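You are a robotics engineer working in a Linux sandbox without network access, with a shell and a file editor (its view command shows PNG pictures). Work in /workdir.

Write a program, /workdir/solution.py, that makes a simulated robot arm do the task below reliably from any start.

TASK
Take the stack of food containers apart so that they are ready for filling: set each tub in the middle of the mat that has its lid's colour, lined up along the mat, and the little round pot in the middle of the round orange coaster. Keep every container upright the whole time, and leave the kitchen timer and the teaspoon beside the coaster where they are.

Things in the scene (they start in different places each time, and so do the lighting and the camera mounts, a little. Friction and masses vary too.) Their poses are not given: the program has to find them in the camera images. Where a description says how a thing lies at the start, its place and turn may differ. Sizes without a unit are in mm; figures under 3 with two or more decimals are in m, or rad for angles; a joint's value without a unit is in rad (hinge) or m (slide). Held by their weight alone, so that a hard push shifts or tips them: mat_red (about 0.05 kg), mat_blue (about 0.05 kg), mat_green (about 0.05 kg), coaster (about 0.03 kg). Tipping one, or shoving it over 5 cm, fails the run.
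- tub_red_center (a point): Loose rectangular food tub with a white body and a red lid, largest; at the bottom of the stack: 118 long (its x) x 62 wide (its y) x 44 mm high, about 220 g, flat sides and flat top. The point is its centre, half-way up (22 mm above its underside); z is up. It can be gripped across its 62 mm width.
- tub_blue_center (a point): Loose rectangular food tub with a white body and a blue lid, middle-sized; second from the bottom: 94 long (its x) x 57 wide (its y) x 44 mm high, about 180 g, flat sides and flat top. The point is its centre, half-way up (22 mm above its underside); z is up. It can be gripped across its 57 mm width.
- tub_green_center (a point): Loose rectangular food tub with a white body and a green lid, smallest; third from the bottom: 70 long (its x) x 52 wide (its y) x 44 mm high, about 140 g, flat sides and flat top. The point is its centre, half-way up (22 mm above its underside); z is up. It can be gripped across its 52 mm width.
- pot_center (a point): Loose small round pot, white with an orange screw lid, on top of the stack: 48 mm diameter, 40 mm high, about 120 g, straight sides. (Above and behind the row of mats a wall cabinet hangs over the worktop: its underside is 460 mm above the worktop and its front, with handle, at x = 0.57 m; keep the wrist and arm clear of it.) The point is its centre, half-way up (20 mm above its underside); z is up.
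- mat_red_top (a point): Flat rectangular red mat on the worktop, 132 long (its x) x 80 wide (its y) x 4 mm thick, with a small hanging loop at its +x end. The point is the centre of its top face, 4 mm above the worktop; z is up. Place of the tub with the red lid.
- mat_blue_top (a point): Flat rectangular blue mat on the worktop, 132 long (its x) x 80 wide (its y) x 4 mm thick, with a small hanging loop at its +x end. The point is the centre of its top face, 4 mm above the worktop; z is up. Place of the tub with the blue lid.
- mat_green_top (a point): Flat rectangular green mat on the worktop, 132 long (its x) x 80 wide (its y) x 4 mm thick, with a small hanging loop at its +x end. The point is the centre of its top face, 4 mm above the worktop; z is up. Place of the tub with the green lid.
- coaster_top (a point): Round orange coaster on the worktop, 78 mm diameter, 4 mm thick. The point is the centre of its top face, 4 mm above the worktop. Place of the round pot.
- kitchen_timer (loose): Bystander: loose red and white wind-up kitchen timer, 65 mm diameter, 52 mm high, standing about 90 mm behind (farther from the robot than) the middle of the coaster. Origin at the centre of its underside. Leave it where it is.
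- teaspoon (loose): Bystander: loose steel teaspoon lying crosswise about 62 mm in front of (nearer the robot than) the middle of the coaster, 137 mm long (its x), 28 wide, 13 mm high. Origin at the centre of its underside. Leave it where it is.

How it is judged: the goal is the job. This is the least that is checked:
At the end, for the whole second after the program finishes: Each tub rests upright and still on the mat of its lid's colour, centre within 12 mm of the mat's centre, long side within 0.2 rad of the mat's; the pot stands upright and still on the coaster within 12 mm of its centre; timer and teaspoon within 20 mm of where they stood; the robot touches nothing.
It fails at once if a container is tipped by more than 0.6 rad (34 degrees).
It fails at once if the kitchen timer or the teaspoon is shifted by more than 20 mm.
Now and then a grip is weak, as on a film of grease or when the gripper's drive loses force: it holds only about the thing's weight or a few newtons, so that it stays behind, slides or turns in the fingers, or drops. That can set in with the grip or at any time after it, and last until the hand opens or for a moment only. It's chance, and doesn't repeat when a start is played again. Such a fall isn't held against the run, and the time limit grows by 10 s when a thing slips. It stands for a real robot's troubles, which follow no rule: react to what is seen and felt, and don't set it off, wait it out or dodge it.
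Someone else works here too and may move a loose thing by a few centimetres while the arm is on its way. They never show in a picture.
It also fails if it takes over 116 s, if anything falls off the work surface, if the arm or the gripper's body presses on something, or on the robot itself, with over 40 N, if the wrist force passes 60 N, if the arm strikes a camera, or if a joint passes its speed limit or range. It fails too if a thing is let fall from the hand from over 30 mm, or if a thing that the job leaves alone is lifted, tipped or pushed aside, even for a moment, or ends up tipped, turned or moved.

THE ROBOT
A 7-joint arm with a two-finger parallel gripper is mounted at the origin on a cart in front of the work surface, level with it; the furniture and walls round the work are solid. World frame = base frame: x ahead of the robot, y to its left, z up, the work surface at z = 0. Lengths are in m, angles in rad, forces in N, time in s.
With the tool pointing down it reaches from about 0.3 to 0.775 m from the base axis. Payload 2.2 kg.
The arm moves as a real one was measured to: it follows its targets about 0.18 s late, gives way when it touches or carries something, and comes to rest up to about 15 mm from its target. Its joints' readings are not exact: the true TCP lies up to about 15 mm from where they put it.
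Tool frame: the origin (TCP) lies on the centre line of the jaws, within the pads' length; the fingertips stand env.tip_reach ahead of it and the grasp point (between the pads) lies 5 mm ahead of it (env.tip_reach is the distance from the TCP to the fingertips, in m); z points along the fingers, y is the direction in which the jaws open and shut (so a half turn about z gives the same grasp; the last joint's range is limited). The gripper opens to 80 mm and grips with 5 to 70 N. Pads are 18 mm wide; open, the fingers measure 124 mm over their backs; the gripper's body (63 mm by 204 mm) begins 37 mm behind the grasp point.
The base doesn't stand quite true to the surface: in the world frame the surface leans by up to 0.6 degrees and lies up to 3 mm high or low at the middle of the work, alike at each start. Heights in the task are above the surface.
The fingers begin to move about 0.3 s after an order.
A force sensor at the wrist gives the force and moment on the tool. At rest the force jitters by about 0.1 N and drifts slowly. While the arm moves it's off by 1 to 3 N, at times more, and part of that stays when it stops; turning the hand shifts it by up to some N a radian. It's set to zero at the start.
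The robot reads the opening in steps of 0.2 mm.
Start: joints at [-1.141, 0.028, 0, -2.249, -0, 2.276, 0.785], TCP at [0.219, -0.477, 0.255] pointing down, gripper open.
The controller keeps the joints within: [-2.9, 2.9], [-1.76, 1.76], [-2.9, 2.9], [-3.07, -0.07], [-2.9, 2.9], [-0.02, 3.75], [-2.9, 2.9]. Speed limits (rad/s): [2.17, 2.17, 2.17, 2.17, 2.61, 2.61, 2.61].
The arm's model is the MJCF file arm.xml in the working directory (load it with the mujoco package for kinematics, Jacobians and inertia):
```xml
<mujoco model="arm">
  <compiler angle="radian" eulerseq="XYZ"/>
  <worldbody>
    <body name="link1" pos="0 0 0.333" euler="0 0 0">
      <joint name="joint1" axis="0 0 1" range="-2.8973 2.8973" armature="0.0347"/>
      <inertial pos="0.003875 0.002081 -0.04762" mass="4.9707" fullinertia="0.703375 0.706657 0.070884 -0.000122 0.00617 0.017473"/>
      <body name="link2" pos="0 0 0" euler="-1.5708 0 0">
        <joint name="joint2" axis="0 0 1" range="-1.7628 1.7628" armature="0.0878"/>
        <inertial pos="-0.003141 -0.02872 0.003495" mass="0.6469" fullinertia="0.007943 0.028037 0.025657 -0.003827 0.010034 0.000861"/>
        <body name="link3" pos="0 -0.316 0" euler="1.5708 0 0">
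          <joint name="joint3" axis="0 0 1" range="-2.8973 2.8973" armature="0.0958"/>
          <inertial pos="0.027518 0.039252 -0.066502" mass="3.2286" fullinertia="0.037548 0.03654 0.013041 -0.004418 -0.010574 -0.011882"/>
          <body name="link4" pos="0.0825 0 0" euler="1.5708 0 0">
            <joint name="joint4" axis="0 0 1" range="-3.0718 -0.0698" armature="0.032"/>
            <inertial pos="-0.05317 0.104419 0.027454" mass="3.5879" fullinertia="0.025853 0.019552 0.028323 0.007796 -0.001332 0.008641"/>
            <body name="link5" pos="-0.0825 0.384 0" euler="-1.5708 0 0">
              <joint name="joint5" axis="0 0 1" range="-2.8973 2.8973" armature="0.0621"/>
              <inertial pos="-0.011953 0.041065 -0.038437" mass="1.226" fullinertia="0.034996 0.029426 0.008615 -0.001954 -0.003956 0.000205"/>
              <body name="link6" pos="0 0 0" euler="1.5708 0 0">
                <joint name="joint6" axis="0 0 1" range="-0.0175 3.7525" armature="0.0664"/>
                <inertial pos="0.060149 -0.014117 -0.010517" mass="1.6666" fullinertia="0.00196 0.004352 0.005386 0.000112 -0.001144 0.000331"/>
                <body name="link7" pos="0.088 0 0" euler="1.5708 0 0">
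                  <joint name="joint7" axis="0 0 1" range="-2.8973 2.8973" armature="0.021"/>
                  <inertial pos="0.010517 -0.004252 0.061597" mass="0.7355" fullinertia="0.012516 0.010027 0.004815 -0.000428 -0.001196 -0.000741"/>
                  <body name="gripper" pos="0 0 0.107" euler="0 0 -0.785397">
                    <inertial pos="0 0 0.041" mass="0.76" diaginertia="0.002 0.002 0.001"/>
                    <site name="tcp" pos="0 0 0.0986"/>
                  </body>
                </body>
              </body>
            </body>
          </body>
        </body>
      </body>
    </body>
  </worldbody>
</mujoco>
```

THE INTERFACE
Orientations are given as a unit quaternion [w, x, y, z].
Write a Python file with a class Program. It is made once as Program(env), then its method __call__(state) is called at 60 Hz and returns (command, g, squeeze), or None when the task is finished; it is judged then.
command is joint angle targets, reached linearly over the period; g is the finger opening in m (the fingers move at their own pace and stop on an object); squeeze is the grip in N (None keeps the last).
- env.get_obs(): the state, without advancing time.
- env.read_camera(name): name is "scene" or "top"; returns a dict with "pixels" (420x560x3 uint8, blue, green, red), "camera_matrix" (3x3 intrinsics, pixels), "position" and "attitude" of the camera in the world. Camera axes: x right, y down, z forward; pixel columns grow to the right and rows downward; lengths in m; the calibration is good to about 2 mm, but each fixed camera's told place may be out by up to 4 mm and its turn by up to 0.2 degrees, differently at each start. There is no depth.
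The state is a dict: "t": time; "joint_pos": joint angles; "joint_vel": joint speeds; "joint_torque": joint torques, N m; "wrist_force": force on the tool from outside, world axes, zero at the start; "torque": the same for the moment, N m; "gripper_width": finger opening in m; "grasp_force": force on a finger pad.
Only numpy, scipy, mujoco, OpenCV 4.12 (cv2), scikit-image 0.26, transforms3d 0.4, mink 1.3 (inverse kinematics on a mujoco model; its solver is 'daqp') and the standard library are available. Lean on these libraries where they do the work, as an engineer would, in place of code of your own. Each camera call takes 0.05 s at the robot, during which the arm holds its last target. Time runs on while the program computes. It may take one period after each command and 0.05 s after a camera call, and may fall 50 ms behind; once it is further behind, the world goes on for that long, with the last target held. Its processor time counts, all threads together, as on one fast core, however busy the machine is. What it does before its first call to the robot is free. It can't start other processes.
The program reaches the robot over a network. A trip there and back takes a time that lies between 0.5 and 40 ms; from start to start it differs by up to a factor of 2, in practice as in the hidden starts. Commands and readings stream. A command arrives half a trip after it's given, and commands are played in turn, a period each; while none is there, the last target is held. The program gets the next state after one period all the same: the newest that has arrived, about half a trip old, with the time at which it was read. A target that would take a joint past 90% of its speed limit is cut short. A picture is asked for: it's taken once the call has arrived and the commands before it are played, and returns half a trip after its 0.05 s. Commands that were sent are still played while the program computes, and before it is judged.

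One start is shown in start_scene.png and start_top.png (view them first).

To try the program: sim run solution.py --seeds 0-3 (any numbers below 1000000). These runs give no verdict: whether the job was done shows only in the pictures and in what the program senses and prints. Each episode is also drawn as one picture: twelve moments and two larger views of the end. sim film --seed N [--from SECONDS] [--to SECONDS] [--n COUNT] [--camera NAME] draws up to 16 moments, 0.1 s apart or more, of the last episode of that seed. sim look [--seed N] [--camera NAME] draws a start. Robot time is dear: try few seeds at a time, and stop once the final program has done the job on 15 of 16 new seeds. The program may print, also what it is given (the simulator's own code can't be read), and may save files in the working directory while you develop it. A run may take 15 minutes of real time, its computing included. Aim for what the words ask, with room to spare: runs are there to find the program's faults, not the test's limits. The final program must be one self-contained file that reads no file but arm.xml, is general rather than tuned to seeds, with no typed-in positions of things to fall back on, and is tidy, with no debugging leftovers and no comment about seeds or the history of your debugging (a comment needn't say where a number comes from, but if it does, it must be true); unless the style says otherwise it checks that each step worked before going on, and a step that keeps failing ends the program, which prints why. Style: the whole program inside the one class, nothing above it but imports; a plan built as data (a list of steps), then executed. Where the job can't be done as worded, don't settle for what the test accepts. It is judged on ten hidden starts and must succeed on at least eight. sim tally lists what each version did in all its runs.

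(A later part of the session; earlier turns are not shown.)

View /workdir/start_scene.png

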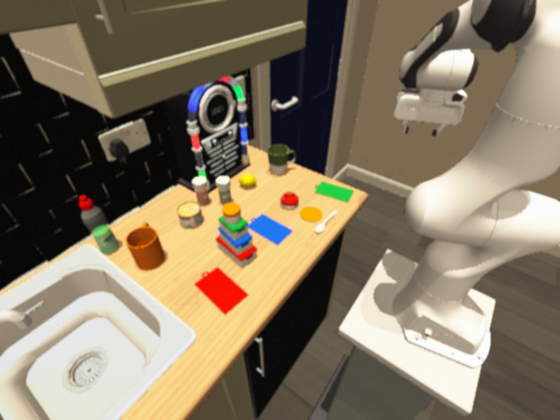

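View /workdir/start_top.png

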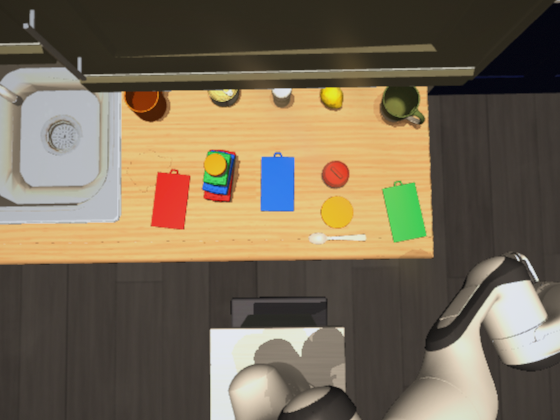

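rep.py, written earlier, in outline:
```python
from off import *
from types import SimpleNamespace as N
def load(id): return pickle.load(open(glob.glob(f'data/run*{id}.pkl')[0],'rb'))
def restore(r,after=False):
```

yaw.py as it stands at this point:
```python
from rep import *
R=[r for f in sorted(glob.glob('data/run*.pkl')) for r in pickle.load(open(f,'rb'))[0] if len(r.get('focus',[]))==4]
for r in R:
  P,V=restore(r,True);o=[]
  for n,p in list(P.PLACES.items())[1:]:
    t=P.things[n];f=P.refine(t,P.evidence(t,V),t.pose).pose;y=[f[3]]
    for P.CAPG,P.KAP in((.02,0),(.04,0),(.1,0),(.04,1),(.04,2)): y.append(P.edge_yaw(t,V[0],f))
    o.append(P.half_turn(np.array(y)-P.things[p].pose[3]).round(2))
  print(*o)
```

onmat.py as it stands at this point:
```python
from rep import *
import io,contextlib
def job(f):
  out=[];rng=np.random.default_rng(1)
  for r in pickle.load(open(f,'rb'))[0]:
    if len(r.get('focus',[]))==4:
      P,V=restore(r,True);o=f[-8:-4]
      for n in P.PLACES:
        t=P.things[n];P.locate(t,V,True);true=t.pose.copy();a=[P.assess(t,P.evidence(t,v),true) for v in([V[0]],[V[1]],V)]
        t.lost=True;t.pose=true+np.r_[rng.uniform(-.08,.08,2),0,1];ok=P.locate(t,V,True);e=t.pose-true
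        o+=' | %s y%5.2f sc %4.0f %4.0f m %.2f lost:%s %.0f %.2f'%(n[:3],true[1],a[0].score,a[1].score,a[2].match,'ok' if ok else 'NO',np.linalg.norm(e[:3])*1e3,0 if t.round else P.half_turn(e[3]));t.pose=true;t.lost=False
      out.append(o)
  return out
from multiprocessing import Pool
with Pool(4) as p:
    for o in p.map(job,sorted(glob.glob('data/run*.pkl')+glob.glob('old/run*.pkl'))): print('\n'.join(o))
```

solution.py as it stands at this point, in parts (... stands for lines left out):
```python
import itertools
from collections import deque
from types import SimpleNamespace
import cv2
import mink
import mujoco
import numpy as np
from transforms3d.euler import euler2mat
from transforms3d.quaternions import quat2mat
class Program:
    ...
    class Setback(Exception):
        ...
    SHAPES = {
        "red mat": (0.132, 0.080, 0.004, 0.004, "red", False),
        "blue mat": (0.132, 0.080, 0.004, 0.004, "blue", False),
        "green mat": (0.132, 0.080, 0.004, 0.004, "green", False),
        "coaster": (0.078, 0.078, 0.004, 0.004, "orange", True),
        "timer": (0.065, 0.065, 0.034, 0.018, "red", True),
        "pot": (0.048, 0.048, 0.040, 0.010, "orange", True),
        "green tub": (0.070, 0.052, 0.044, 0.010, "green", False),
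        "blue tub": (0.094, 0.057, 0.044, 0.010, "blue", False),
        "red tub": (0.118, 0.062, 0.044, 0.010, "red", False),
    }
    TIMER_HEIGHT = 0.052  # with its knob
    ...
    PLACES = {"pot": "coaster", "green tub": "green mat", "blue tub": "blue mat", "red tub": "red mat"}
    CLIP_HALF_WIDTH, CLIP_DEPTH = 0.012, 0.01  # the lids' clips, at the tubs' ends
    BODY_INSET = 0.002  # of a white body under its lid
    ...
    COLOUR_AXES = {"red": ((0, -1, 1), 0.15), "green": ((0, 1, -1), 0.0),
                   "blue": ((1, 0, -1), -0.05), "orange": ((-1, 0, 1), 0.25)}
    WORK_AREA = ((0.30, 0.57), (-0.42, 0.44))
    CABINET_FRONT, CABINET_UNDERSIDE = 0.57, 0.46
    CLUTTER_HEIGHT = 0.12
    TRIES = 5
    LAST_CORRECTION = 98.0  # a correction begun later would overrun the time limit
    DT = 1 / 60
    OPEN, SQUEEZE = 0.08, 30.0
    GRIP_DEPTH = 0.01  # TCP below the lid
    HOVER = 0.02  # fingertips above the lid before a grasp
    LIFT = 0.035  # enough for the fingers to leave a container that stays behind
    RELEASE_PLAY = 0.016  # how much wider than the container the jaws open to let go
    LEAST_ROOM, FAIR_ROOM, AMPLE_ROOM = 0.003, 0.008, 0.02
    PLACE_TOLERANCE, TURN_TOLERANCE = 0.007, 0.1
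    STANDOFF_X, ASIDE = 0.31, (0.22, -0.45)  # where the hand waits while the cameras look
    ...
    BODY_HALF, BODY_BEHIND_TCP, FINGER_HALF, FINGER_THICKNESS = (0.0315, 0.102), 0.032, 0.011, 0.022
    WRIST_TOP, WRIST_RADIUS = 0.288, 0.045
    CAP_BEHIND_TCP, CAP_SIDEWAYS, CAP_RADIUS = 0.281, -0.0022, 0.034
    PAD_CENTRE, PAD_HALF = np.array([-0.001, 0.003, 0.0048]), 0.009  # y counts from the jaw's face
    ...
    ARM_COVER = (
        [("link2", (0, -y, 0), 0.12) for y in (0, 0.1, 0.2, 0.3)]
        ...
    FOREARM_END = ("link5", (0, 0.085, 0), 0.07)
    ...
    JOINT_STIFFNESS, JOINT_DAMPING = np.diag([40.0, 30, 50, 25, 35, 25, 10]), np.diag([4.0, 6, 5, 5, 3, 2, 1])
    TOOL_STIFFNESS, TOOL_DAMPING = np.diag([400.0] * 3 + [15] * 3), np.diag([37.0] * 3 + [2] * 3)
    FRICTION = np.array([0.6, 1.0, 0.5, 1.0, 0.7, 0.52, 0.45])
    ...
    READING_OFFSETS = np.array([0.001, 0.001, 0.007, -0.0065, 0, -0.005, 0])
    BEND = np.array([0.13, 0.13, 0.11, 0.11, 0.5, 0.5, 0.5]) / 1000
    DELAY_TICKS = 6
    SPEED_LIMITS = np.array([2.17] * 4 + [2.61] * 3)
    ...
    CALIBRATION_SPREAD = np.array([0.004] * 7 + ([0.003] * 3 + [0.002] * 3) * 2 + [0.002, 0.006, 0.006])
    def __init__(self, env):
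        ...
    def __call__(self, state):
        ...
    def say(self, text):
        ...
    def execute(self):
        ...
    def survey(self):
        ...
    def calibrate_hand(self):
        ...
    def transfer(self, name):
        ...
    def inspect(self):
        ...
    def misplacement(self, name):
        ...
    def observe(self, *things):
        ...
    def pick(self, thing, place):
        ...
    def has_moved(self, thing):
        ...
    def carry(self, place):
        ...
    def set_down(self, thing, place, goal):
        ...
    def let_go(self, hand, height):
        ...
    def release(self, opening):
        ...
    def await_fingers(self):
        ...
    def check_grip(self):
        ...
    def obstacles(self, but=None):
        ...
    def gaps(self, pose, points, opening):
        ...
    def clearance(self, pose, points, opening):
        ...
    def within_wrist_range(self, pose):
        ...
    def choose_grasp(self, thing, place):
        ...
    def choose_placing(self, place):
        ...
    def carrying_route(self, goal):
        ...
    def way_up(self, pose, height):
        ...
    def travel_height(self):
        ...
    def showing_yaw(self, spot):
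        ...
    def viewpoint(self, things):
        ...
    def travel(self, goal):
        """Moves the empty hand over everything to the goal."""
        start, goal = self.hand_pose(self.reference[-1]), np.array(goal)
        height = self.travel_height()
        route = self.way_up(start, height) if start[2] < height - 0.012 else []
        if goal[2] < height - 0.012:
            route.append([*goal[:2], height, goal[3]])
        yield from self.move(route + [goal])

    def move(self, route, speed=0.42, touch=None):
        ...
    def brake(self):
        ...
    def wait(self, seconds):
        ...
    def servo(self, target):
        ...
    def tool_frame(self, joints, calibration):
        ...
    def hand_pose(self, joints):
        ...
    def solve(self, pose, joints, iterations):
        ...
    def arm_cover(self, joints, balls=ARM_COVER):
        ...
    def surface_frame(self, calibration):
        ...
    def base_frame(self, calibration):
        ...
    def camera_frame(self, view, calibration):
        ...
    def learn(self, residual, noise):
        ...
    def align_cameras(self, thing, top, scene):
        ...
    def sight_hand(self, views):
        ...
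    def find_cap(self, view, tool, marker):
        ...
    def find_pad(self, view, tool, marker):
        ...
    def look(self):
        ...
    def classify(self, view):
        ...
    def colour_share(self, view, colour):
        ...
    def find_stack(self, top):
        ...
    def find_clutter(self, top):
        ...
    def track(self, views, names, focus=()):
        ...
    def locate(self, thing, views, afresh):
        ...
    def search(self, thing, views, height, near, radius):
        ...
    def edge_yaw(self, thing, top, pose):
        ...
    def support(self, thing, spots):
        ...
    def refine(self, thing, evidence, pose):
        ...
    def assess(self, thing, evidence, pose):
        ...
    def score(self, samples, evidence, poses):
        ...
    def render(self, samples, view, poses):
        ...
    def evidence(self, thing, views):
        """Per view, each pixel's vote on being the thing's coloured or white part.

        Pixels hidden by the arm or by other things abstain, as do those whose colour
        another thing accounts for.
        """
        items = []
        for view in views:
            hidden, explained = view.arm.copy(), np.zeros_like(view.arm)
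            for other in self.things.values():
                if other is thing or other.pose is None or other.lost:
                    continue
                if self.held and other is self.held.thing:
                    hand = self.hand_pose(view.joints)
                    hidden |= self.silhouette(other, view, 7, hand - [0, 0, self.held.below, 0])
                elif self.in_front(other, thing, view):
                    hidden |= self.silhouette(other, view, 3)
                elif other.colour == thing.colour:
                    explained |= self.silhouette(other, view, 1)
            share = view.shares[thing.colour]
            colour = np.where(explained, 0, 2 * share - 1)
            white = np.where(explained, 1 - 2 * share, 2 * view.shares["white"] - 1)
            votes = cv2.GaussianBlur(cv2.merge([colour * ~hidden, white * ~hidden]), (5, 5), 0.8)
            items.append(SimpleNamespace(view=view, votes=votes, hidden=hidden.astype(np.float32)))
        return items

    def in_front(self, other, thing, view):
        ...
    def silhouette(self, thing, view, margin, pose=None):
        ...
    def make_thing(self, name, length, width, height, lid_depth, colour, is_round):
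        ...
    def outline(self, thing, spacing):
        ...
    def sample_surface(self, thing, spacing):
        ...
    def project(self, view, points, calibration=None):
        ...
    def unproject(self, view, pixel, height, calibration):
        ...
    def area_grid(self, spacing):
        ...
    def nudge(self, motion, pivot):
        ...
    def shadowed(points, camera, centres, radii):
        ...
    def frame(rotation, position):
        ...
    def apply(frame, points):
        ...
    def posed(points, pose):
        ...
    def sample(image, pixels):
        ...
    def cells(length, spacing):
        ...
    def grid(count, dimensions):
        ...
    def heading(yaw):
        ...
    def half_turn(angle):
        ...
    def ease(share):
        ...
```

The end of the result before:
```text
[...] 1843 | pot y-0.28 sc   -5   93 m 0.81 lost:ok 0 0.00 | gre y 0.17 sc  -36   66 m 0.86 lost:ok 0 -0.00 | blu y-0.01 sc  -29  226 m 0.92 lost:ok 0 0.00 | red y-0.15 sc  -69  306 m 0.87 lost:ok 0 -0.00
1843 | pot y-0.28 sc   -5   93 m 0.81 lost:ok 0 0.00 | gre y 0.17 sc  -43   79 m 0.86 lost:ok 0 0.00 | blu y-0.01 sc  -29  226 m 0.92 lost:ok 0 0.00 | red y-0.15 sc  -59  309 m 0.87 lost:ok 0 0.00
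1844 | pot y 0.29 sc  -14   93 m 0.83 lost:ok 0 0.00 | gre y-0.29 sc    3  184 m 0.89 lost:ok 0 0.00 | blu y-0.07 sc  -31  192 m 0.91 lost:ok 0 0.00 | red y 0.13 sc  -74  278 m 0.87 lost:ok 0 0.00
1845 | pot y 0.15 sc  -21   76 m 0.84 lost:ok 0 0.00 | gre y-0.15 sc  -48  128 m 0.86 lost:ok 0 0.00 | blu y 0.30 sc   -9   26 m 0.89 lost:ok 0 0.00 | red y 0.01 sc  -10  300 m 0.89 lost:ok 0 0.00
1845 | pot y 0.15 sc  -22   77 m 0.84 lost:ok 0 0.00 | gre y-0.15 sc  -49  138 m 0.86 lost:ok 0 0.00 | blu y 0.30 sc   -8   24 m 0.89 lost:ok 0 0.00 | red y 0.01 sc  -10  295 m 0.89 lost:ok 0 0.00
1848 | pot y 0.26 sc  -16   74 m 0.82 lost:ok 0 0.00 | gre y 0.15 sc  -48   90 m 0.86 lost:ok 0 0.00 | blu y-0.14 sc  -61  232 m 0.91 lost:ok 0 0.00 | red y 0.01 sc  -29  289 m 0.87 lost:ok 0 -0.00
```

```bash
cd /workdir; cat > v6.py <<'E'
from rep import *
o=[]
for f,n in(('old/run215316_1845.pkl','blue tub'),('old/run215316_1843.pkl','green tub'),(glob.glob('data/run*2123.pkl')[0],'blue tub')):
    r=[r for r in pickle.load(open(f,'rb'))[0] if len(r.get('focus',[]))==4][0];P,V=restore(r,True);t=P.things[n];P.locate(t,V,True)
    z=zoom(P,V,t,6,36);v=V[1];u=P.project(v,t.pose[:3]+[0,0,.02]).astype(int);h=36
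    e=P.evidence(t,V)[1].votes[u[1]-h:u[1]+h,u[0]-h:u[0]+h,1]
    o.append(np.hstack([z,cv2.cvtColor(cv2.resize((e*127+128).astype(np.uint8),None,fx=6,fy=6,interpolation=0),cv2.COLOR_GRAY2BGR)]))
cv2.imwrite('pics/T.png',np.vstack(o))
E
python v6.py
```

View /workdir/pics/T.png

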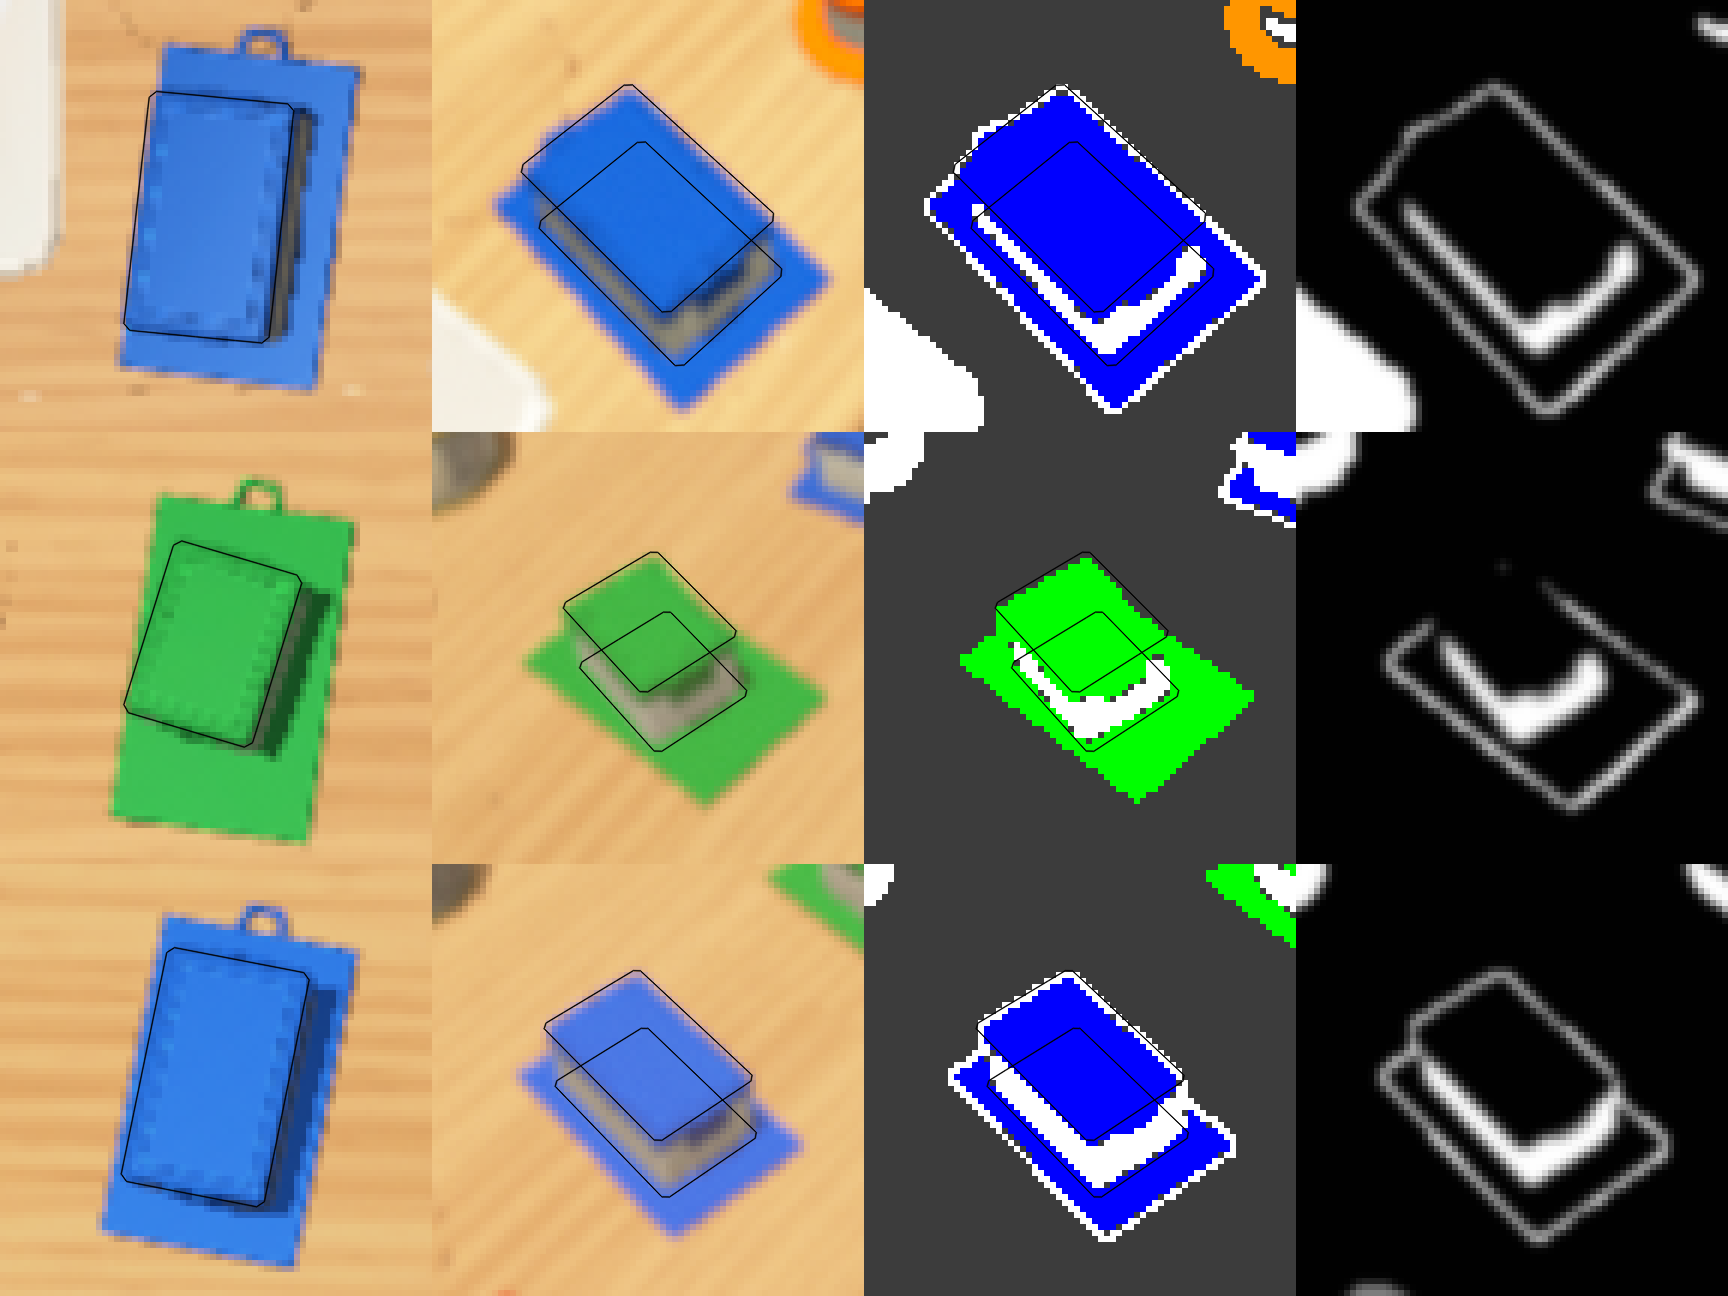

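```bash
cd /workdir; cat > onmat2.py <<'E'
from rep import *
def job(f):
  out=[]
  for r in pickle.load(open(f,'rb'))[0]:
    if len(r.get('focus',[]))==4:
      P,V=restore(r,True);o=f[-8:-4]
      for n,p in P.PLACES.items():
        t=P.things[n];P.locate(t,V,True);a=P.assess(t,P.evidence(t,V),t.pose);e=(t.pose-P.things[p].pose)*1e3
        o+=' | %s %4.0f %4.1f %4.1f'%(n[:3],a.score,e[0],e[1])
      out.append(o)
  return out
from multiprocessing import Pool
with Pool(4) as p:
    for o in p.map(job,sorted(glob.glob('data/run*.pkl')+glob.glob('old/run*.pkl'))): print('\n'.join(o))
E
OMP_NUM_THREADS=1 python onmat2.py; python - <<'E'
s=open('solution.py').read()
a='white = np.where(explained, 1 - 2 * share, 2 * view.shares["white"] - 1)'
assert a in s
s=s.replace(a,'# A thin white side blurs into the colour round it, so there colour counts less against it.\n            white = np.where(explained, 1 - 1.4 * share, 2 * view.shares["white"] - 1)')
open('solution.py','w').write(s)
E
echo; OMP_NUM_THREADS=1 python onmat2.py; cat solution.py | sed -n 1,420p
```

```text
2121 | pot   93 -0.2  1.7 | gre  136 -0.5  1.1 | blu   91 -0.5  1.1 | red  307 -1.8 -0.6
2123 | pot   87  1.1  0.5 | gre   89  0.5  1.2 | blu   37  0.5  1.5 | red  175  0.7  1.1
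2124 | pot   53  1.6 -0.5 | gre   77  2.7 -1.2 | blu  130  3.4  0.5 | red  261  4.0  1.1
2124 | pot   68  1.6 -0.5 | gre   43  1.2  1.0 | blu  130  3.6  0.2 | red  269  5.2  1.1
2126 | pot  115  1.9  0.5 | gre  159  1.8  1.0 | blu  166  0.0  0.3 | red  282 -0.5  1.1
2126 | pot  115  1.7  0.7 | gre  140  0.5 -0.3 | blu  155  0.0  0.3 | red  282 -0.5  1.1
1843 | pot   89  2.7  1.2 | gre   30  3.9  3.4 | blu  197  4.0  3.5 | red  237  5.1  1.5
1843 | pot   88  2.7  1.2 | gre   36  2.3  3.5 | blu  197  3.7  3.4 | red  250  6.3  1.3
1844 | pot   79 -0.4  5.7 | gre  187  2.4 -1.0 | blu  161  0.7  3.0 | red  204  0.9  4.0
1845 | pot   55  0.7  2.4 | gre   79  0.2  1.1 | blu   17 -3.0  3.0 | red  290 -0.3  2.0
1845 | pot   55  1.0  2.7 | gre   89  1.0  1.1 | blu   16 -3.0  3.0 | red  286 -0.4  2.0
1848 | pot   59 -0.7  4.3 | gre   42  0.2  4.4 | blu  171 -0.1  1.6 | red  260 -0.0  5.2

2121 | pot  129 -0.2  1.7 | gre  168 -0.5  1.6 | blu  164 -0.7  1.6 | red  369 -2.3 -0.6
2123 | pot  117  1.1  0.5 | gre  125  0.0  1.9 | blu  113  0.0  2.0 | red  267  0.5  1.1
2124 | pot   84  1.6 -0.5 | gre  133  2.7 -0.7 | blu  188  3.1  0.9 | red  292  3.7  1.8
2124 | pot   99  1.6 -0.5 | gre  107  1.7  1.5 | blu  188  3.2  1.1 | red  300  5.2  1.6
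2126 | pot  147  1.9  0.5 | gre  187  1.8  1.5 | blu  222  0.0  0.3 | red  326 -0.5  1.1
2126 | pot  147  2.2  0.7 | gre  183  0.5 -0.3 | blu  211 -0.5  0.8 | red  325 -0.5  1.1
1843 | pot  119  2.7  1.2 | gre   90  3.4  3.9 | blu  243  3.7  3.9 | red  309  5.1  1.7
1843 | pot  119  2.7  1.2 | gre   96  2.2  3.6 | blu  243  3.7  3.9 | red  322  6.3  2.0
1844 | pot  112 -0.4  5.7 | gre  227  2.4 -1.0 | blu  207  0.5  3.5 | red  265  0.4  4.0
1845 | pot   87  0.7  2.4 | gre  138 -0.3  1.8 | blu  104 -3.5  3.0 | red  327 -0.9  2.5
1845 | pot   87  1.0  2.7 | gre  147  0.6  2.0 | blu  104 -3.5  3.0 | red  324 -0.9  2.5
1848 | pot   92 -0.7  4.3 | gre  100  0.2  4.9 | blu  234 -0.2  2.2 | red  297 -0.6  5.6
import itertools
from collections import deque
from types import SimpleNamespace

import cv2
import mink
import mujoco
import numpy as np
from transforms3d.euler import euler2mat
from transforms3d.quaternions import quat2mat


class Program:
    """Unstacks the food containers onto their mats and the coaster.

    Poses are (x, y, z, yaw) in a work frame whose plane z = 0 is the worktop: for a
    thing the centre of its underside, for the hand the TCP, pointing straight down.
    Whatever moves the robot is a generator that yields once per control period.
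    """

    class Setback(Exception):
        """A step did not work and may be tried again."""

    # name: length, width, height, depth of the coloured part, colour, round
    SHAPES = {
        "red mat": (0.132, 0.080, 0.004, 0.004, "red", False),
        "blue mat": (0.132, 0.080, 0.004, 0.004, "blue", False),
        "green mat": (0.132, 0.080, 0.004, 0.004, "green", False),
        "coaster": (0.078, 0.078, 0.004, 0.004, "orange", True),
        "timer": (0.065, 0.065, 0.034, 0.018, "red", True),
        "pot": (0.048, 0.048, 0.040, 0.010, "orange", True),
        "green tub": (0.070, 0.052, 0.044, 0.010, "green", False),
        "blue tub": (0.094, 0.057, 0.044, 0.010, "blue", False),
        "red tub": (0.118, 0.062, 0.044, 0.010, "red", False),
    }
    TIMER_HEIGHT = 0.052  # with its knob
    # The containers, from the top of the stack down, and where they belong.
    PLACES = {"pot": "coaster", "green tub": "green mat", "blue tub": "blue mat", "red tub": "red mat"}
    CLIP_HALF_WIDTH, CLIP_DEPTH = 0.012, 0.01  # the lids' clips, at the tubs' ends
    BODY_INSET = 0.002  # of a white body under its lid
    # colour: the mix of blue, green and red that sets it off, and how much of it wood and white show
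    COLOUR_AXES = {"red": ((0, -1, 1), 0.15), "green": ((0, 1, -1), 0.0),
                   "blue": ((1, 0, -1), -0.05), "orange": ((-1, 0, 1), 0.25)}
    WORK_AREA = ((0.30, 0.57), (-0.42, 0.44))
    CABINET_FRONT, CABINET_UNDERSIDE = 0.57, 0.46
    CLUTTER_HEIGHT = 0.12

    TRIES = 5
    LAST_CORRECTION = 98.0  # a correction begun later would overrun the time limit
    DT = 1 / 60
    OPEN, SQUEEZE = 0.08, 30.0
    GRIP_DEPTH = 0.01  # TCP below the lid
    HOVER = 0.02  # fingertips above the lid before a grasp
    LIFT = 0.035  # enough for the fingers to leave a container that stays behind
    RELEASE_PLAY = 0.016  # how much wider than the container the jaws open to let go
    LEAST_ROOM, FAIR_ROOM, AMPLE_ROOM = 0.003, 0.008, 0.02
    PLACE_TOLERANCE, TURN_TOLERANCE = 0.007, 0.1
    STANDOFF_X, ASIDE = 0.31, (0.22, -0.45)  # where the hand waits while the cameras look

    # Hand and wrist in the tool frame: the body, the dark cap on the wrist, a dark pad.
    BODY_HALF, BODY_BEHIND_TCP, FINGER_HALF, FINGER_THICKNESS = (0.0315, 0.102), 0.032, 0.011, 0.022
    WRIST_TOP, WRIST_RADIUS = 0.288, 0.045
    CAP_BEHIND_TCP, CAP_SIDEWAYS, CAP_RADIUS = 0.281, -0.0022, 0.034
    PAD_CENTRE, PAD_HALF = np.array([-0.001, 0.003, 0.0048]), 0.009  # y counts from the jaw's face
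    # Balls that together more than cover the arm: body, centre, radius.
    ARM_COVER = (
        [("link2", (0, -y, 0), 0.12) for y in (0, 0.1, 0.2, 0.3)]
        + [("link4", (0, 0, 0), 0.13), ("link4", (-0.08, 0.1, 0), 0.1)]
        + [("link5", (0, 0.05, -z), 0.11) for z in (0, 0.1, 0.2)]
        + [("link6", (0.088, y, 0), 0.075) for y in (0.05, -0.02)]
        + [("gripper", (0, y, z), 0.05) for y in (-0.08, -0.03, 0.03, 0.08) for z in (-0.01, 0.04)]
        + [("gripper", (0, y, 0.09), 0.032) for y in (-0.045, 0, 0.045)]
    )
    FOREARM_END = ("link5", (0, 0.085, 0), 0.07)

    # The arm's spring-like response and joint friction, estimated from logged motion.
    JOINT_STIFFNESS, JOINT_DAMPING = np.diag([40.0, 30, 50, 25, 35, 25, 10]), np.diag([4.0, 6, 5, 5, 3, 2, 1])
    TOOL_STIFFNESS, TOOL_DAMPING = np.diag([400.0] * 3 + [15] * 3), np.diag([37.0] * 3 + [2] * 3)
    FRICTION = np.array([0.6, 1.0, 0.5, 1.0, 0.7, 0.52, 0.45])
    # What the joint readings typically miss, estimated from pictures: offsets, and bend per N m.
    READING_OFFSETS = np.array([0.001, 0.001, 0.007, -0.0065, 0, -0.005, 0])
    BEND = np.array([0.13, 0.13, 0.11, 0.11, 0.5, 0.5, 0.5]) / 1000
    DELAY_TICKS = 6
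    SPEED_LIMITS = np.array([2.17] * 4 + [2.61] * 3)

    # Expected size of the calibration errors: joint readings (7), top camera (shift, turn),
    # scene camera (shift, turn), worktop (height, lean).
    CALIBRATION_SPREAD = np.array([0.004] * 7 + ([0.003] * 3 + [0.002] * 3) * 2 + [0.002, 0.006, 0.006])

    def __init__(self, env):
        self.env = env
        self.model = mujoco.MjModel.from_xml_path("arm.xml")
        self.data = mujoco.MjData(self.model)
        self.ik = mink.Configuration(self.model)
        self.tool_task = mink.FrameTask("tcp", "site", position_cost=1.0, orientation_cost=0.5)
        # Joints 3 and 5 stay at zero, which keeps the wrist out of its singularity.
        self.posture_task = mink.PostureTask(self.model, cost=[0, 0, 1, 0, 1, 0, 0])
        self.posture_task.set_target(np.zeros(7))
        self.ik_limits = [mink.ConfigurationLimit(self.model)]

        self.things = {name: self.make_thing(name, *shape) for name, shape in self.SHAPES.items()}
        self.clutter = np.empty((0, 3))
        self.wood = {}
        self.calibration = np.zeros(len(self.CALIBRATION_SPREAD))
        self.covariance = np.diag(self.CALIBRATION_SPREAD ** 2)

        self.state = env.get_obs()
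        self.command = np.array(self.state["joint_pos"])
        self.reference = deque([self.command] * self.DELAY_TICKS, maxlen=self.DELAY_TICKS)
        self.integral = np.zeros(7)
        self.forces = deque(maxlen=12)
        self.opening = self.OPEN
        self.held = None

        self.corrections = 0
        self.plan = [(self.survey,), (self.calibrate_hand,),
                     *((self.transfer, name) for name in self.PLACES), (self.inspect,)]
        self.run = self.execute()

    def __call__(self, state):
        self.state = state
        self.forces.append(state["wrist_force"])
        target = next(self.run, None)
        if target is None:
            return None
        return self.servo(target), self.opening, self.SQUEEZE

    def say(self, text):
        print(f"[{self.state['t']:5.1f} s] {text}")

    # ------------------------------------------------------------------ the plan's steps

    def execute(self):
        """Works through the plan, to which an inspection may add corrections."""
        while self.plan:
            step, *args = self.plan.pop(0)
            title = " ".join([step.__name__, *args])
            for _ in range(self.TRIES):
                try:
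                    yield from step(*args)
                    break
                except self.Setback as setback:
                    self.say(f"{title}: {setback}")
                    yield from self.wait(0.3)
            else:
                self.say(f"stopped: '{title}' failed {self.TRIES} times")
                return

    def survey(self):
        """Finds everything from above, then aligns the scene camera with the top one."""
        yield from self.wait(0.05)
        top, scene = views = self.look()
        for thing in self.things.values():
            thing.pose = None
        for name, thing in self.things.items():
            if name in self.PLACES:
                below = list(self.PLACES)[list(self.PLACES).index(name) + 1:]
                height = sum(self.things[lower].height for lower in below)
                fit = self.search(thing, [top], height, self.find_stack(top), 0.05)
            else:
                fit = self.search(thing, [top], 0.0, np.zeros(2), np.inf)
            if fit is None or fit.match < (0.3 if name in self.PLACES else 0.5):
                raise self.Setback(f"cannot find the {name}")
            thing.pose = fit.pose
        for name in (*self.PLACES.values(), "pot"):
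            self.align_cameras(self.things[name], top, scene)
        self.track(views, self.things)
        self.sight_hand(views)
        self.clutter = self.find_clutter(top)

    def calibrate_hand(self):
        """Shows the hand to both cameras, to learn how far the joint readings are off."""
        for y in (-0.04, 0.06, -0.14, 0.16):
            spot = np.array([self.STANDOFF_X + 0.03, y])
            yield from self.travel([*spot, self.travel_height(), self.showing_yaw(spot)])
            yield from self.wait(0.2)
            if self.sight_hand(self.look()) == 2:
                return
        raise self.Setback("the hand was not seen well enough")

    def transfer(self, name):
        """Brings one container to its place."""
        thing, place = self.things[name], self.things[self.PLACES[name]]
        if self.held is None:
            yield from self.observe(thing)
            yield from self.pick(thing, place)
        goal = yield from self.carry(place)
        yield from self.set_down(thing, place, goal)

    def inspect(self):
        """Looks at the result with the arm out of the way and plans a correction for what is off."""
        yield from self.observe(*(self.things[name] for name in self.PLACES))
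        errors = {name: self.misplacement(name) for name in self.PLACES}
        self.say("; ".join(f"{name} off by {1000 * shift:.1f} mm, {turn:.2f} rad"
                           for name, (shift, turn) in errors.items()))
        excess = {name: max(shift / self.PLACE_TOLERANCE, turn / self.TURN_TOLERANCE)
                  for name, (shift, turn) in errors.items()}
        worst = max(excess, key=excess.get)
        if excess[worst] <= 1:
            self.say("done: every container is in its place")
        elif self.corrections == self.TRIES:
            self.say(f"stopped: the {worst} is still out of place after {self.corrections} corrections")
        elif self.state["t"] > self.LAST_CORRECTION:
            self.say(f"stopped: no time left to correct the {worst}")
        else:
            self.corrections += 1
            self.plan += [(self.transfer, worst), (self.inspect,)]

    def misplacement(self, name):
        thing, place = self.things[name], self.things[self.PLACES[name]]
        turn = 0.0 if thing.round else abs(self.half_turn(thing.pose[3] - place.pose[3]))
        return np.linalg.norm(thing.pose[:3] - place.pose[:3] - [0, 0, place.height]), turn

    # ------------------------------------------------------------------ handling

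    def observe(self, *things):
        """Moves to where the arm hides none of the things, and measures them."""
        self.opening = self.OPEN
        yield from self.travel(self.viewpoint(things))
        yield from self.wait(0.1)
        views = self.look()
        self.sight_hand(views)
        missing = self.track(views, self.things, focus=[thing.name for thing in things])
        if missing:
            raise self.Setback(f"cannot see the {' or the '.join(missing)} standing upright")

    def pick(self, thing, place):
        grasp = self.choose_grasp(thing, place)
        *descent, above = self.way_up(grasp, thing.pose[2] + thing.height + self.HOVER + self.env.tip_reach)
        yield from self.travel(above)
        if (yield from self.has_moved(thing)):
            raise self.Setback("it was moved")

        yield from self.move([above])
        if (yield from self.move(descent[::-1] + [grasp], speed=0.07, touch=4.0)):
            raise self.Setback("the fingers met something on the way down")
        yield from self.wait(0.1)
        self.opening = 0.0
        yield from self.await_fingers()
        width, force = self.state["gripper_width"], self.state["grasp_force"]
        # A tub that is caught askew holds the jaws too wide.
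        if not -0.002 < width - thing.width < 0.0012 or force < self.SQUEEZE / 2:
            yield from self.release(self.OPEN)
            raise self.Setback(f"poor grip ({1000 * width:.0f} mm, {force:.0f} N)")

        # Closing centres the container between the jaws; along them it keeps its offset.
        hand = self.hand_pose(self.state["joint_pos"])
        along = (thing.pose[:2] - hand[:2]) @ self.heading(hand[3])
        self.held = SimpleNamespace(thing=thing, width=width, along=along, below=hand[2] - thing.pose[2])
        yield from self.move(self.way_up(grasp, grasp[2] + self.LIFT), speed=0.12)
        yield from self.wait(0.15)

    def has_moved(self, thing):
        """A last look before going down: corrects the hand's pose and checks the thing's."""
        yield from self.wait(0.2)
        views = self.look()
        self.sight_hand(views)
        before = thing.pose.copy()
        self.track(views, [thing.name])
        moved = np.linalg.norm(thing.pose[:2] - before[:2]) > 0.008
        if not moved:
            thing.pose = before  # measured with a clearer view
        return moved

    def carry(self, place):
        """Carries the load to above its place; returns the hand's pose for setting it down."""
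        for _ in range(self.TRIES):
            goal = self.choose_placing(place)
            yield from self.move(self.carrying_route(goal + [0, 0, self.LIFT, 0]), speed=0.35)
            if not (yield from self.has_moved(place)):
                return goal
        raise self.Setback(f"the {place.name} keeps moving")

    def set_down(self, thing, place, goal):
        above = goal + [0, 0, self.LIFT, 0]
        yield from self.move([above])
        yield from self.move([goal + [0, 0, 0.008, 0]], speed=0.07, touch=5.0)
        # A contact that comes early is pressed home: the load may have slid or tilted in the fingers.
        for _ in range(3):
            yield from self.move([goal - [0, 0, 0.008, 0]], speed=0.035, touch=4.0)
            hand = self.hand_pose(self.state["joint_pos"])
            if hand[2] - goal[2] < 0.004:
                break
        if hand[2] - goal[2] > 0.027:
            yield from self.move([above])
            raise self.Setback(f"something is in the way on the {place.name}")
        self.say(f"{thing.name} set down")
        self.let_go(hand, place.pose[2] + place.height)
        yield from self.release(thing.width + self.RELEASE_PLAY)
        yield from self.move([[*hand[:2], above[2] + 0.008, hand[3]]], speed=0.2)

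    def let_go(self, hand, height):
        """Books the held container as standing below the hand."""
        centre = hand[:2] + self.held.along * self.heading(hand[3])
        self.held.thing.pose = np.array([*centre, height, hand[3]])
        self.held = None

    def release(self, opening):
        self.opening = opening
        yield from self.await_fingers()

    def await_fingers(self):
        """Waits until the fingers have moved and come to rest."""
        yield from self.wait(0.4)
        widths = deque(maxlen=7)
        start = self.state["gripper_width"]
        for tick in range(90):
            widths.append(self.state["gripper_width"])
            if np.ptp(widths) < 0.0005 and tick > (6 if abs(widths[-1] - start) > 0.002 else 24):
                return
            yield self.reference[-1]

    def check_grip(self):
        """Notices a load that has left the fingers; it counts as lost until it is seen again."""
        if self.held and self.state["gripper_width"] < self.held.width - 0.008:
            thing, hand = self.held.thing, self.hand_pose(self.state["joint_pos"])
            self.let_go(hand, self.support(thing, hand[None, :2])[0])
            thing.lost = True
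            return self.Setback("it slipped out of the fingers")
        return None

    # ------------------------------------------------------------------ planning

    def obstacles(self, but=None):
        """Points on the top of everything that stands up from the worktop."""
        points = [self.clutter]
        for thing in self.things.values():
            if thing is not but and not thing.flat and not thing.lost:
                tops = self.posed(thing.coarse.points[thing.coarse.normals[:, 2] > 0], thing.pose)
                rim = self.posed(thing.rim, thing.pose)
                points.append(np.vstack([tops, rim]))
                if thing.name == "timer":
                    points[-1][:, 2] = self.TIMER_HEIGHT
        return np.vstack(points)

    def gaps(self, pose, points, opening):
        """Sideways and vertical gaps from each part of the hand and its load to each point."""
        parts = [(0.0, *self.BODY_HALF, self.BODY_BEHIND_TCP),
                 (0.0, self.FINGER_HALF, opening / 2 + self.FINGER_THICKNESS, -self.env.tip_reach)]
        if self.held:
            load = self.held.thing
            parts.append((self.held.along, load.length / 2, load.width / 2, -self.held.below))
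        centre, half_x, half_y, underside = np.array(parts).T[..., None]
        x, y = ((points[:, :2] - pose[:2]) @ euler2mat(0, 0, pose[3])[:2, :2]).T
        sideways = np.hypot(np.maximum(abs(x - centre) - half_x, 0), np.maximum(abs(y) - half_y, 0))
        return sideways, pose[2] + underside - points[:, 2]

    def clearance(self, pose, points, opening):
        return np.maximum(*self.gaps(pose, points, opening)).min(initial=self.AMPLE_ROOM)

    def within_wrist_range(self, pose):
        return -1.9 < pose[3] - np.arctan2(pose[1], pose[0]) < 3.4

    def choose_grasp(self, thing, place):
        """The grasp with the most room round the hand; of equals, the most natural."""
        x, y, z, yaw = thing.pose
        if thing.round:
            preferred, shifts = self.showing_yaw(thing.pose[:2]), [0.0]
            yaws = preferred + np.arange(-6, 7) * np.pi / 12
        else:
            preferred, shifts = place.pose[3], np.array([0, -0.1, 0.1, -0.2, 0.2]) * thing.length
            yaws = self.half_turn(yaw) + np.array([0, np.pi, -np.pi])
        points = self.obstacles(but=thing)
        options = []
        for turn, shift in itertools.product(yaws, shifts):
            pose = np.array([*([x, y] + shift * self.heading(turn)), z + thing.height - self.GRIP_DEPTH, turn])
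            room = self.clearance(pose, points, self.OPEN)
            if self.within_wrist_range(pose) and room >= self.LEAST_ROOM:
                options.append((min(room, 0.012) - 0.003 * abs(turn - preferred) - 0.3 * abs(shift), pose))
        if not options:
            raise self.Setback("no room for the hand round it")
        return max(options, key=lambda option: option[0])[1]

    def choose_placing(self, place):
        """The hand's pose that puts the load in the middle of its place.

        If the rest of the stack leaves the hand no room to line a tub up, the tub is set
        down turned; the final inspection then straightens it.
        """
        thing, current = self.held.thing, self.hand_pose(self.reference[-1])[3]
        points = self.obstacles(but=thing)
        options = []
        for step in range(-18, 19):
            turn = place.pose[3] + step * np.pi / 18
            centre = place.pose[:2] - self.held.along * self.heading(turn)
            pose = np.array([*centre, place.pose[2] + place.height + self.held.below, turn])
            room = self.clearance(pose, points, thing.width + self.RELEASE_PLAY)
            if self.within_wrist_range(pose) and room >= self.LEAST_ROOM:
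                lined_up = not thing.round and step % 18 == 0 and room >= self.FAIR_ROOM
                options.append((lined_up + room - 0.003 * abs(turn - current), pose))
        if not options:
            raise self.Setback(f"no room for the hand at the {place.name}")
        return max(options, key=lambda option: option[0])[1]

    def carrying_route(self, goal):
        """Waypoints along the straight line to the goal that clear everything on the way."""
        start = self.hand_pose(self.reference[-1])
        points = self.obstacles(but=self.held.thing)
        line = np.linspace(start, goal, 40)
        needed = []
        for pose in line:
            sideways, vertical = self.gaps(pose, points, self.held.width)
            needed.append(max(goal[2], pose[2] + 0.03 - vertical[sideways < 0.025].min(initial=1.0)))
        high = max(*needed, start[2])
        route = self.way_up(start, high) if high > start[2] + 0.012 else []
        clear = min(np.flatnonzero(np.array(needed) > needed[-1] + 0.05).max(initial=-1) + 1, len(line) - 1)
        if 0 < clear < len(line) * 0.6:
            route.append([*line[clear, :2], high, line[clear, 3]])
            high = max(needed[clear:])
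        return route + [[*goal[:2], high, goal[3]], goal]

    def way_up(self, pose, height):
        """Waypoints up to a height, first backing out from under the cabinet if need be."""
        raised = np.array([*pose[:2], height, pose[3]])
        overlap = pose[0] + self.WRIST_RADIUS + 0.008 - self.CABINET_FRONT
        if overlap <= 0 or height + self.WRIST_TOP < self.CABINET_UNDERSIDE - 0.004:
            return [raised]
        back = -overlap * np.array([1, np.clip(np.tan(pose[3]), -1, 1), 0, 0])
        eased = pose + [0, 0, 0.005, 0]
        return [eased, eased + back, raised + back]
```

```bash
cd /workdir; python - <<'E'
s=open('solution.py').read()
def rep(a,b):
    global s
    assert s.count(a)==1,(a,s.count(a)); s=s.replace(a,b)
def between(a,b,new):
    global s
    i=s.index(a);j=s.index(b,i); s=s[:i]+new+s[j:]
rep("HOVER = 0.02 ","HOVER = 0.016 ")
rep("if start[2] < height - 0.012 else []","if start[2] < height - 0.006 else []")
rep("if goal[2] < height - 0.012:","if goal[2] < height - 0.006:")
rep("[*spot, self.travel_height(), self.showing_yaw(spot)]","[*spot, self.travel_height() + 0.015, self.showing_yaw(spot)]")
between("        yield from self.travel(self.viewpoint(things))","    def pick(",'''        for pose in (self.viewpoint(things), [*self.ASIDE, self.travel_height(), -0.5]):
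            yield from self.travel(pose)
            yield from self.wait(0.1)
            views = self.look()
            self.sight_hand(views)
            missing = self.track(views, self.things, focus=[thing.name for thing in things])
            if not missing:
                return
        raise self.Setback(f"cannot see the {' or the '.join(missing)} standing upright")

''')
between("    def obstacles(","        points = [self.clutter]",'''    def obstacles(self, but):
        """Points on the top of everything that stands up from the worktop, but for one thing."""
''')
rep("    def pick(self, thing, place):\n",'    def pick(self, thing, place):\n        """Grips the container from above and lifts it clear."""\n')
rep("    def set_down(self, thing, place, goal):\n",'    def set_down(self, thing, place, goal):\n        """Lowers the load until the wrist feels it land, lets go and rises."""\n')
open('solution.py','w').write(s)
E
cat > fault_tail.py <<'E'

Dev=Program
class Program(Dev):
    faults={'pot':(0.0,0.075,0),'green tub':(.02,.025,.7),'blue tub':(.03,-.02,-.4)}
    def carry(s,place):
        n=s.held.thing.name
        if n in s.faults:
            s.faults=dict(s.faults);dx,dy,dw=s.faults.pop(n)
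            if n=='pot':
                m=max((t for t in s.things.values() if 'mat' in t.name),key=lambda t:np.linalg.norm(t.pose[:2]-s.things['red tub'].pose[:2]));g=s.choose_placing(m)+[.02,.01,.012,0]
            else: g=s.choose_placing(place)+[dx,dy,.012,dw]
            yield from s.move(s.carrying_route(g+[0,0,.025,0]),speed=.35);yield from s.move([g],speed=.1)
            yield from s.release(.08);s.held.width=1.;s.g=g
            yield from s.move([g+[0,0,.05,0]])
        return (yield from Dev.carry(s,place))
E
cat solution.py dev_tail.py fault_tail.py > fault.py; sim run fault.py --seeds 32
```

```text
seed 32: ran (85.14 s, 3.32 s of it while the program computed)
  peaks (forces smoothed over 0.04 s; joint_speed as a share of its limit): {'wrist_N': 11.05, 'joint_speed': 0.63}
  printed:
    id 215976_2435
    [  8.8 s] picked pot at [0.429 0.319 0.132 0.   ] w=47.4 f=30.0 along=-0.2
    [ 13.3 s]   contact-goal [ 0.4 -0.1  0.4 -0.8]
    [ 13.5 s] transfer pot: it slipped out of the fingers
    [ 20.1 s] picked pot at [ 0.518 -0.26   0.004  0.   ] w=47.4 f=29.9 along=0.4
    [ 24.1 s] pot set down
    [ 24.1 s]   contact-goal [ 0.4  0.2  2.  -0.2]
    [ 30.7 s] picked green tub at [ 0.429  0.321  0.088 -0.086] w=51.9 f=30.0 along=-0.1
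    [ 35.2 s]   contact-goal [ 0.8 -0.1  1.2 -0.9]
    [ 35.4 s] transfer green tub: it slipped out of the fingers
    [ 41.9 s] picked green tub at [ 0.52  -0.245  0.004  0.626] w=51.9 f=29.8 along=0.1
    [ 44.3 s] green tub set down
    [ 44.3 s]   contact-goal [ 0.6  0.6  0.1 -1.6]
    [ 51.9 s]   contact-goal [-62.5 597.1  70.2 -75.2]
    [ 52.1 s] transfer blue tub: it slipped out of the fingers
    [ 57.7 s] picked blue tub at [ 0.432  0.324  0.044 -0.064] w=56.9 f=30.0 along=0.2
    [ 61.0 s]   contact-goal [ 0.3  0.2  0.2 -1. ]
    [ 61.2 s] transfer blue tub: it slipped out of the fingers
    [ 67.0 s] picked blue tub at [ 0.459 -0.005  0.004 -0.348] w=56.9 f=30.0 along=0.2
    [ 69.2 s] blue tub set down
    [ 69.2 s]   contact-goal [ 0.   0.1  0.1 -2.3]
    [ 75.9 s] picked red tub at [0.431 0.321 0.    0.018] w=61.9 f=29.9 along=0.1
    [ 80.7 s] red tub set down
    [ 80.7 s]   contact-goal [ 0.1 -0.  -0.9 -0.2]
    [ 83.1 s] pot off by 1.7 mm, 0.00 rad; green tub off by 1.6 mm, 0.03 rad; blue tub off by 0.9 mm, 0.03 rad; red tub off by 1.7 mm, 0.02 rad
    [ 83.1 s] done: every container is in its place
seed 32 drawn, picture: /workdir/pics/film_21_32.png
1 run
```

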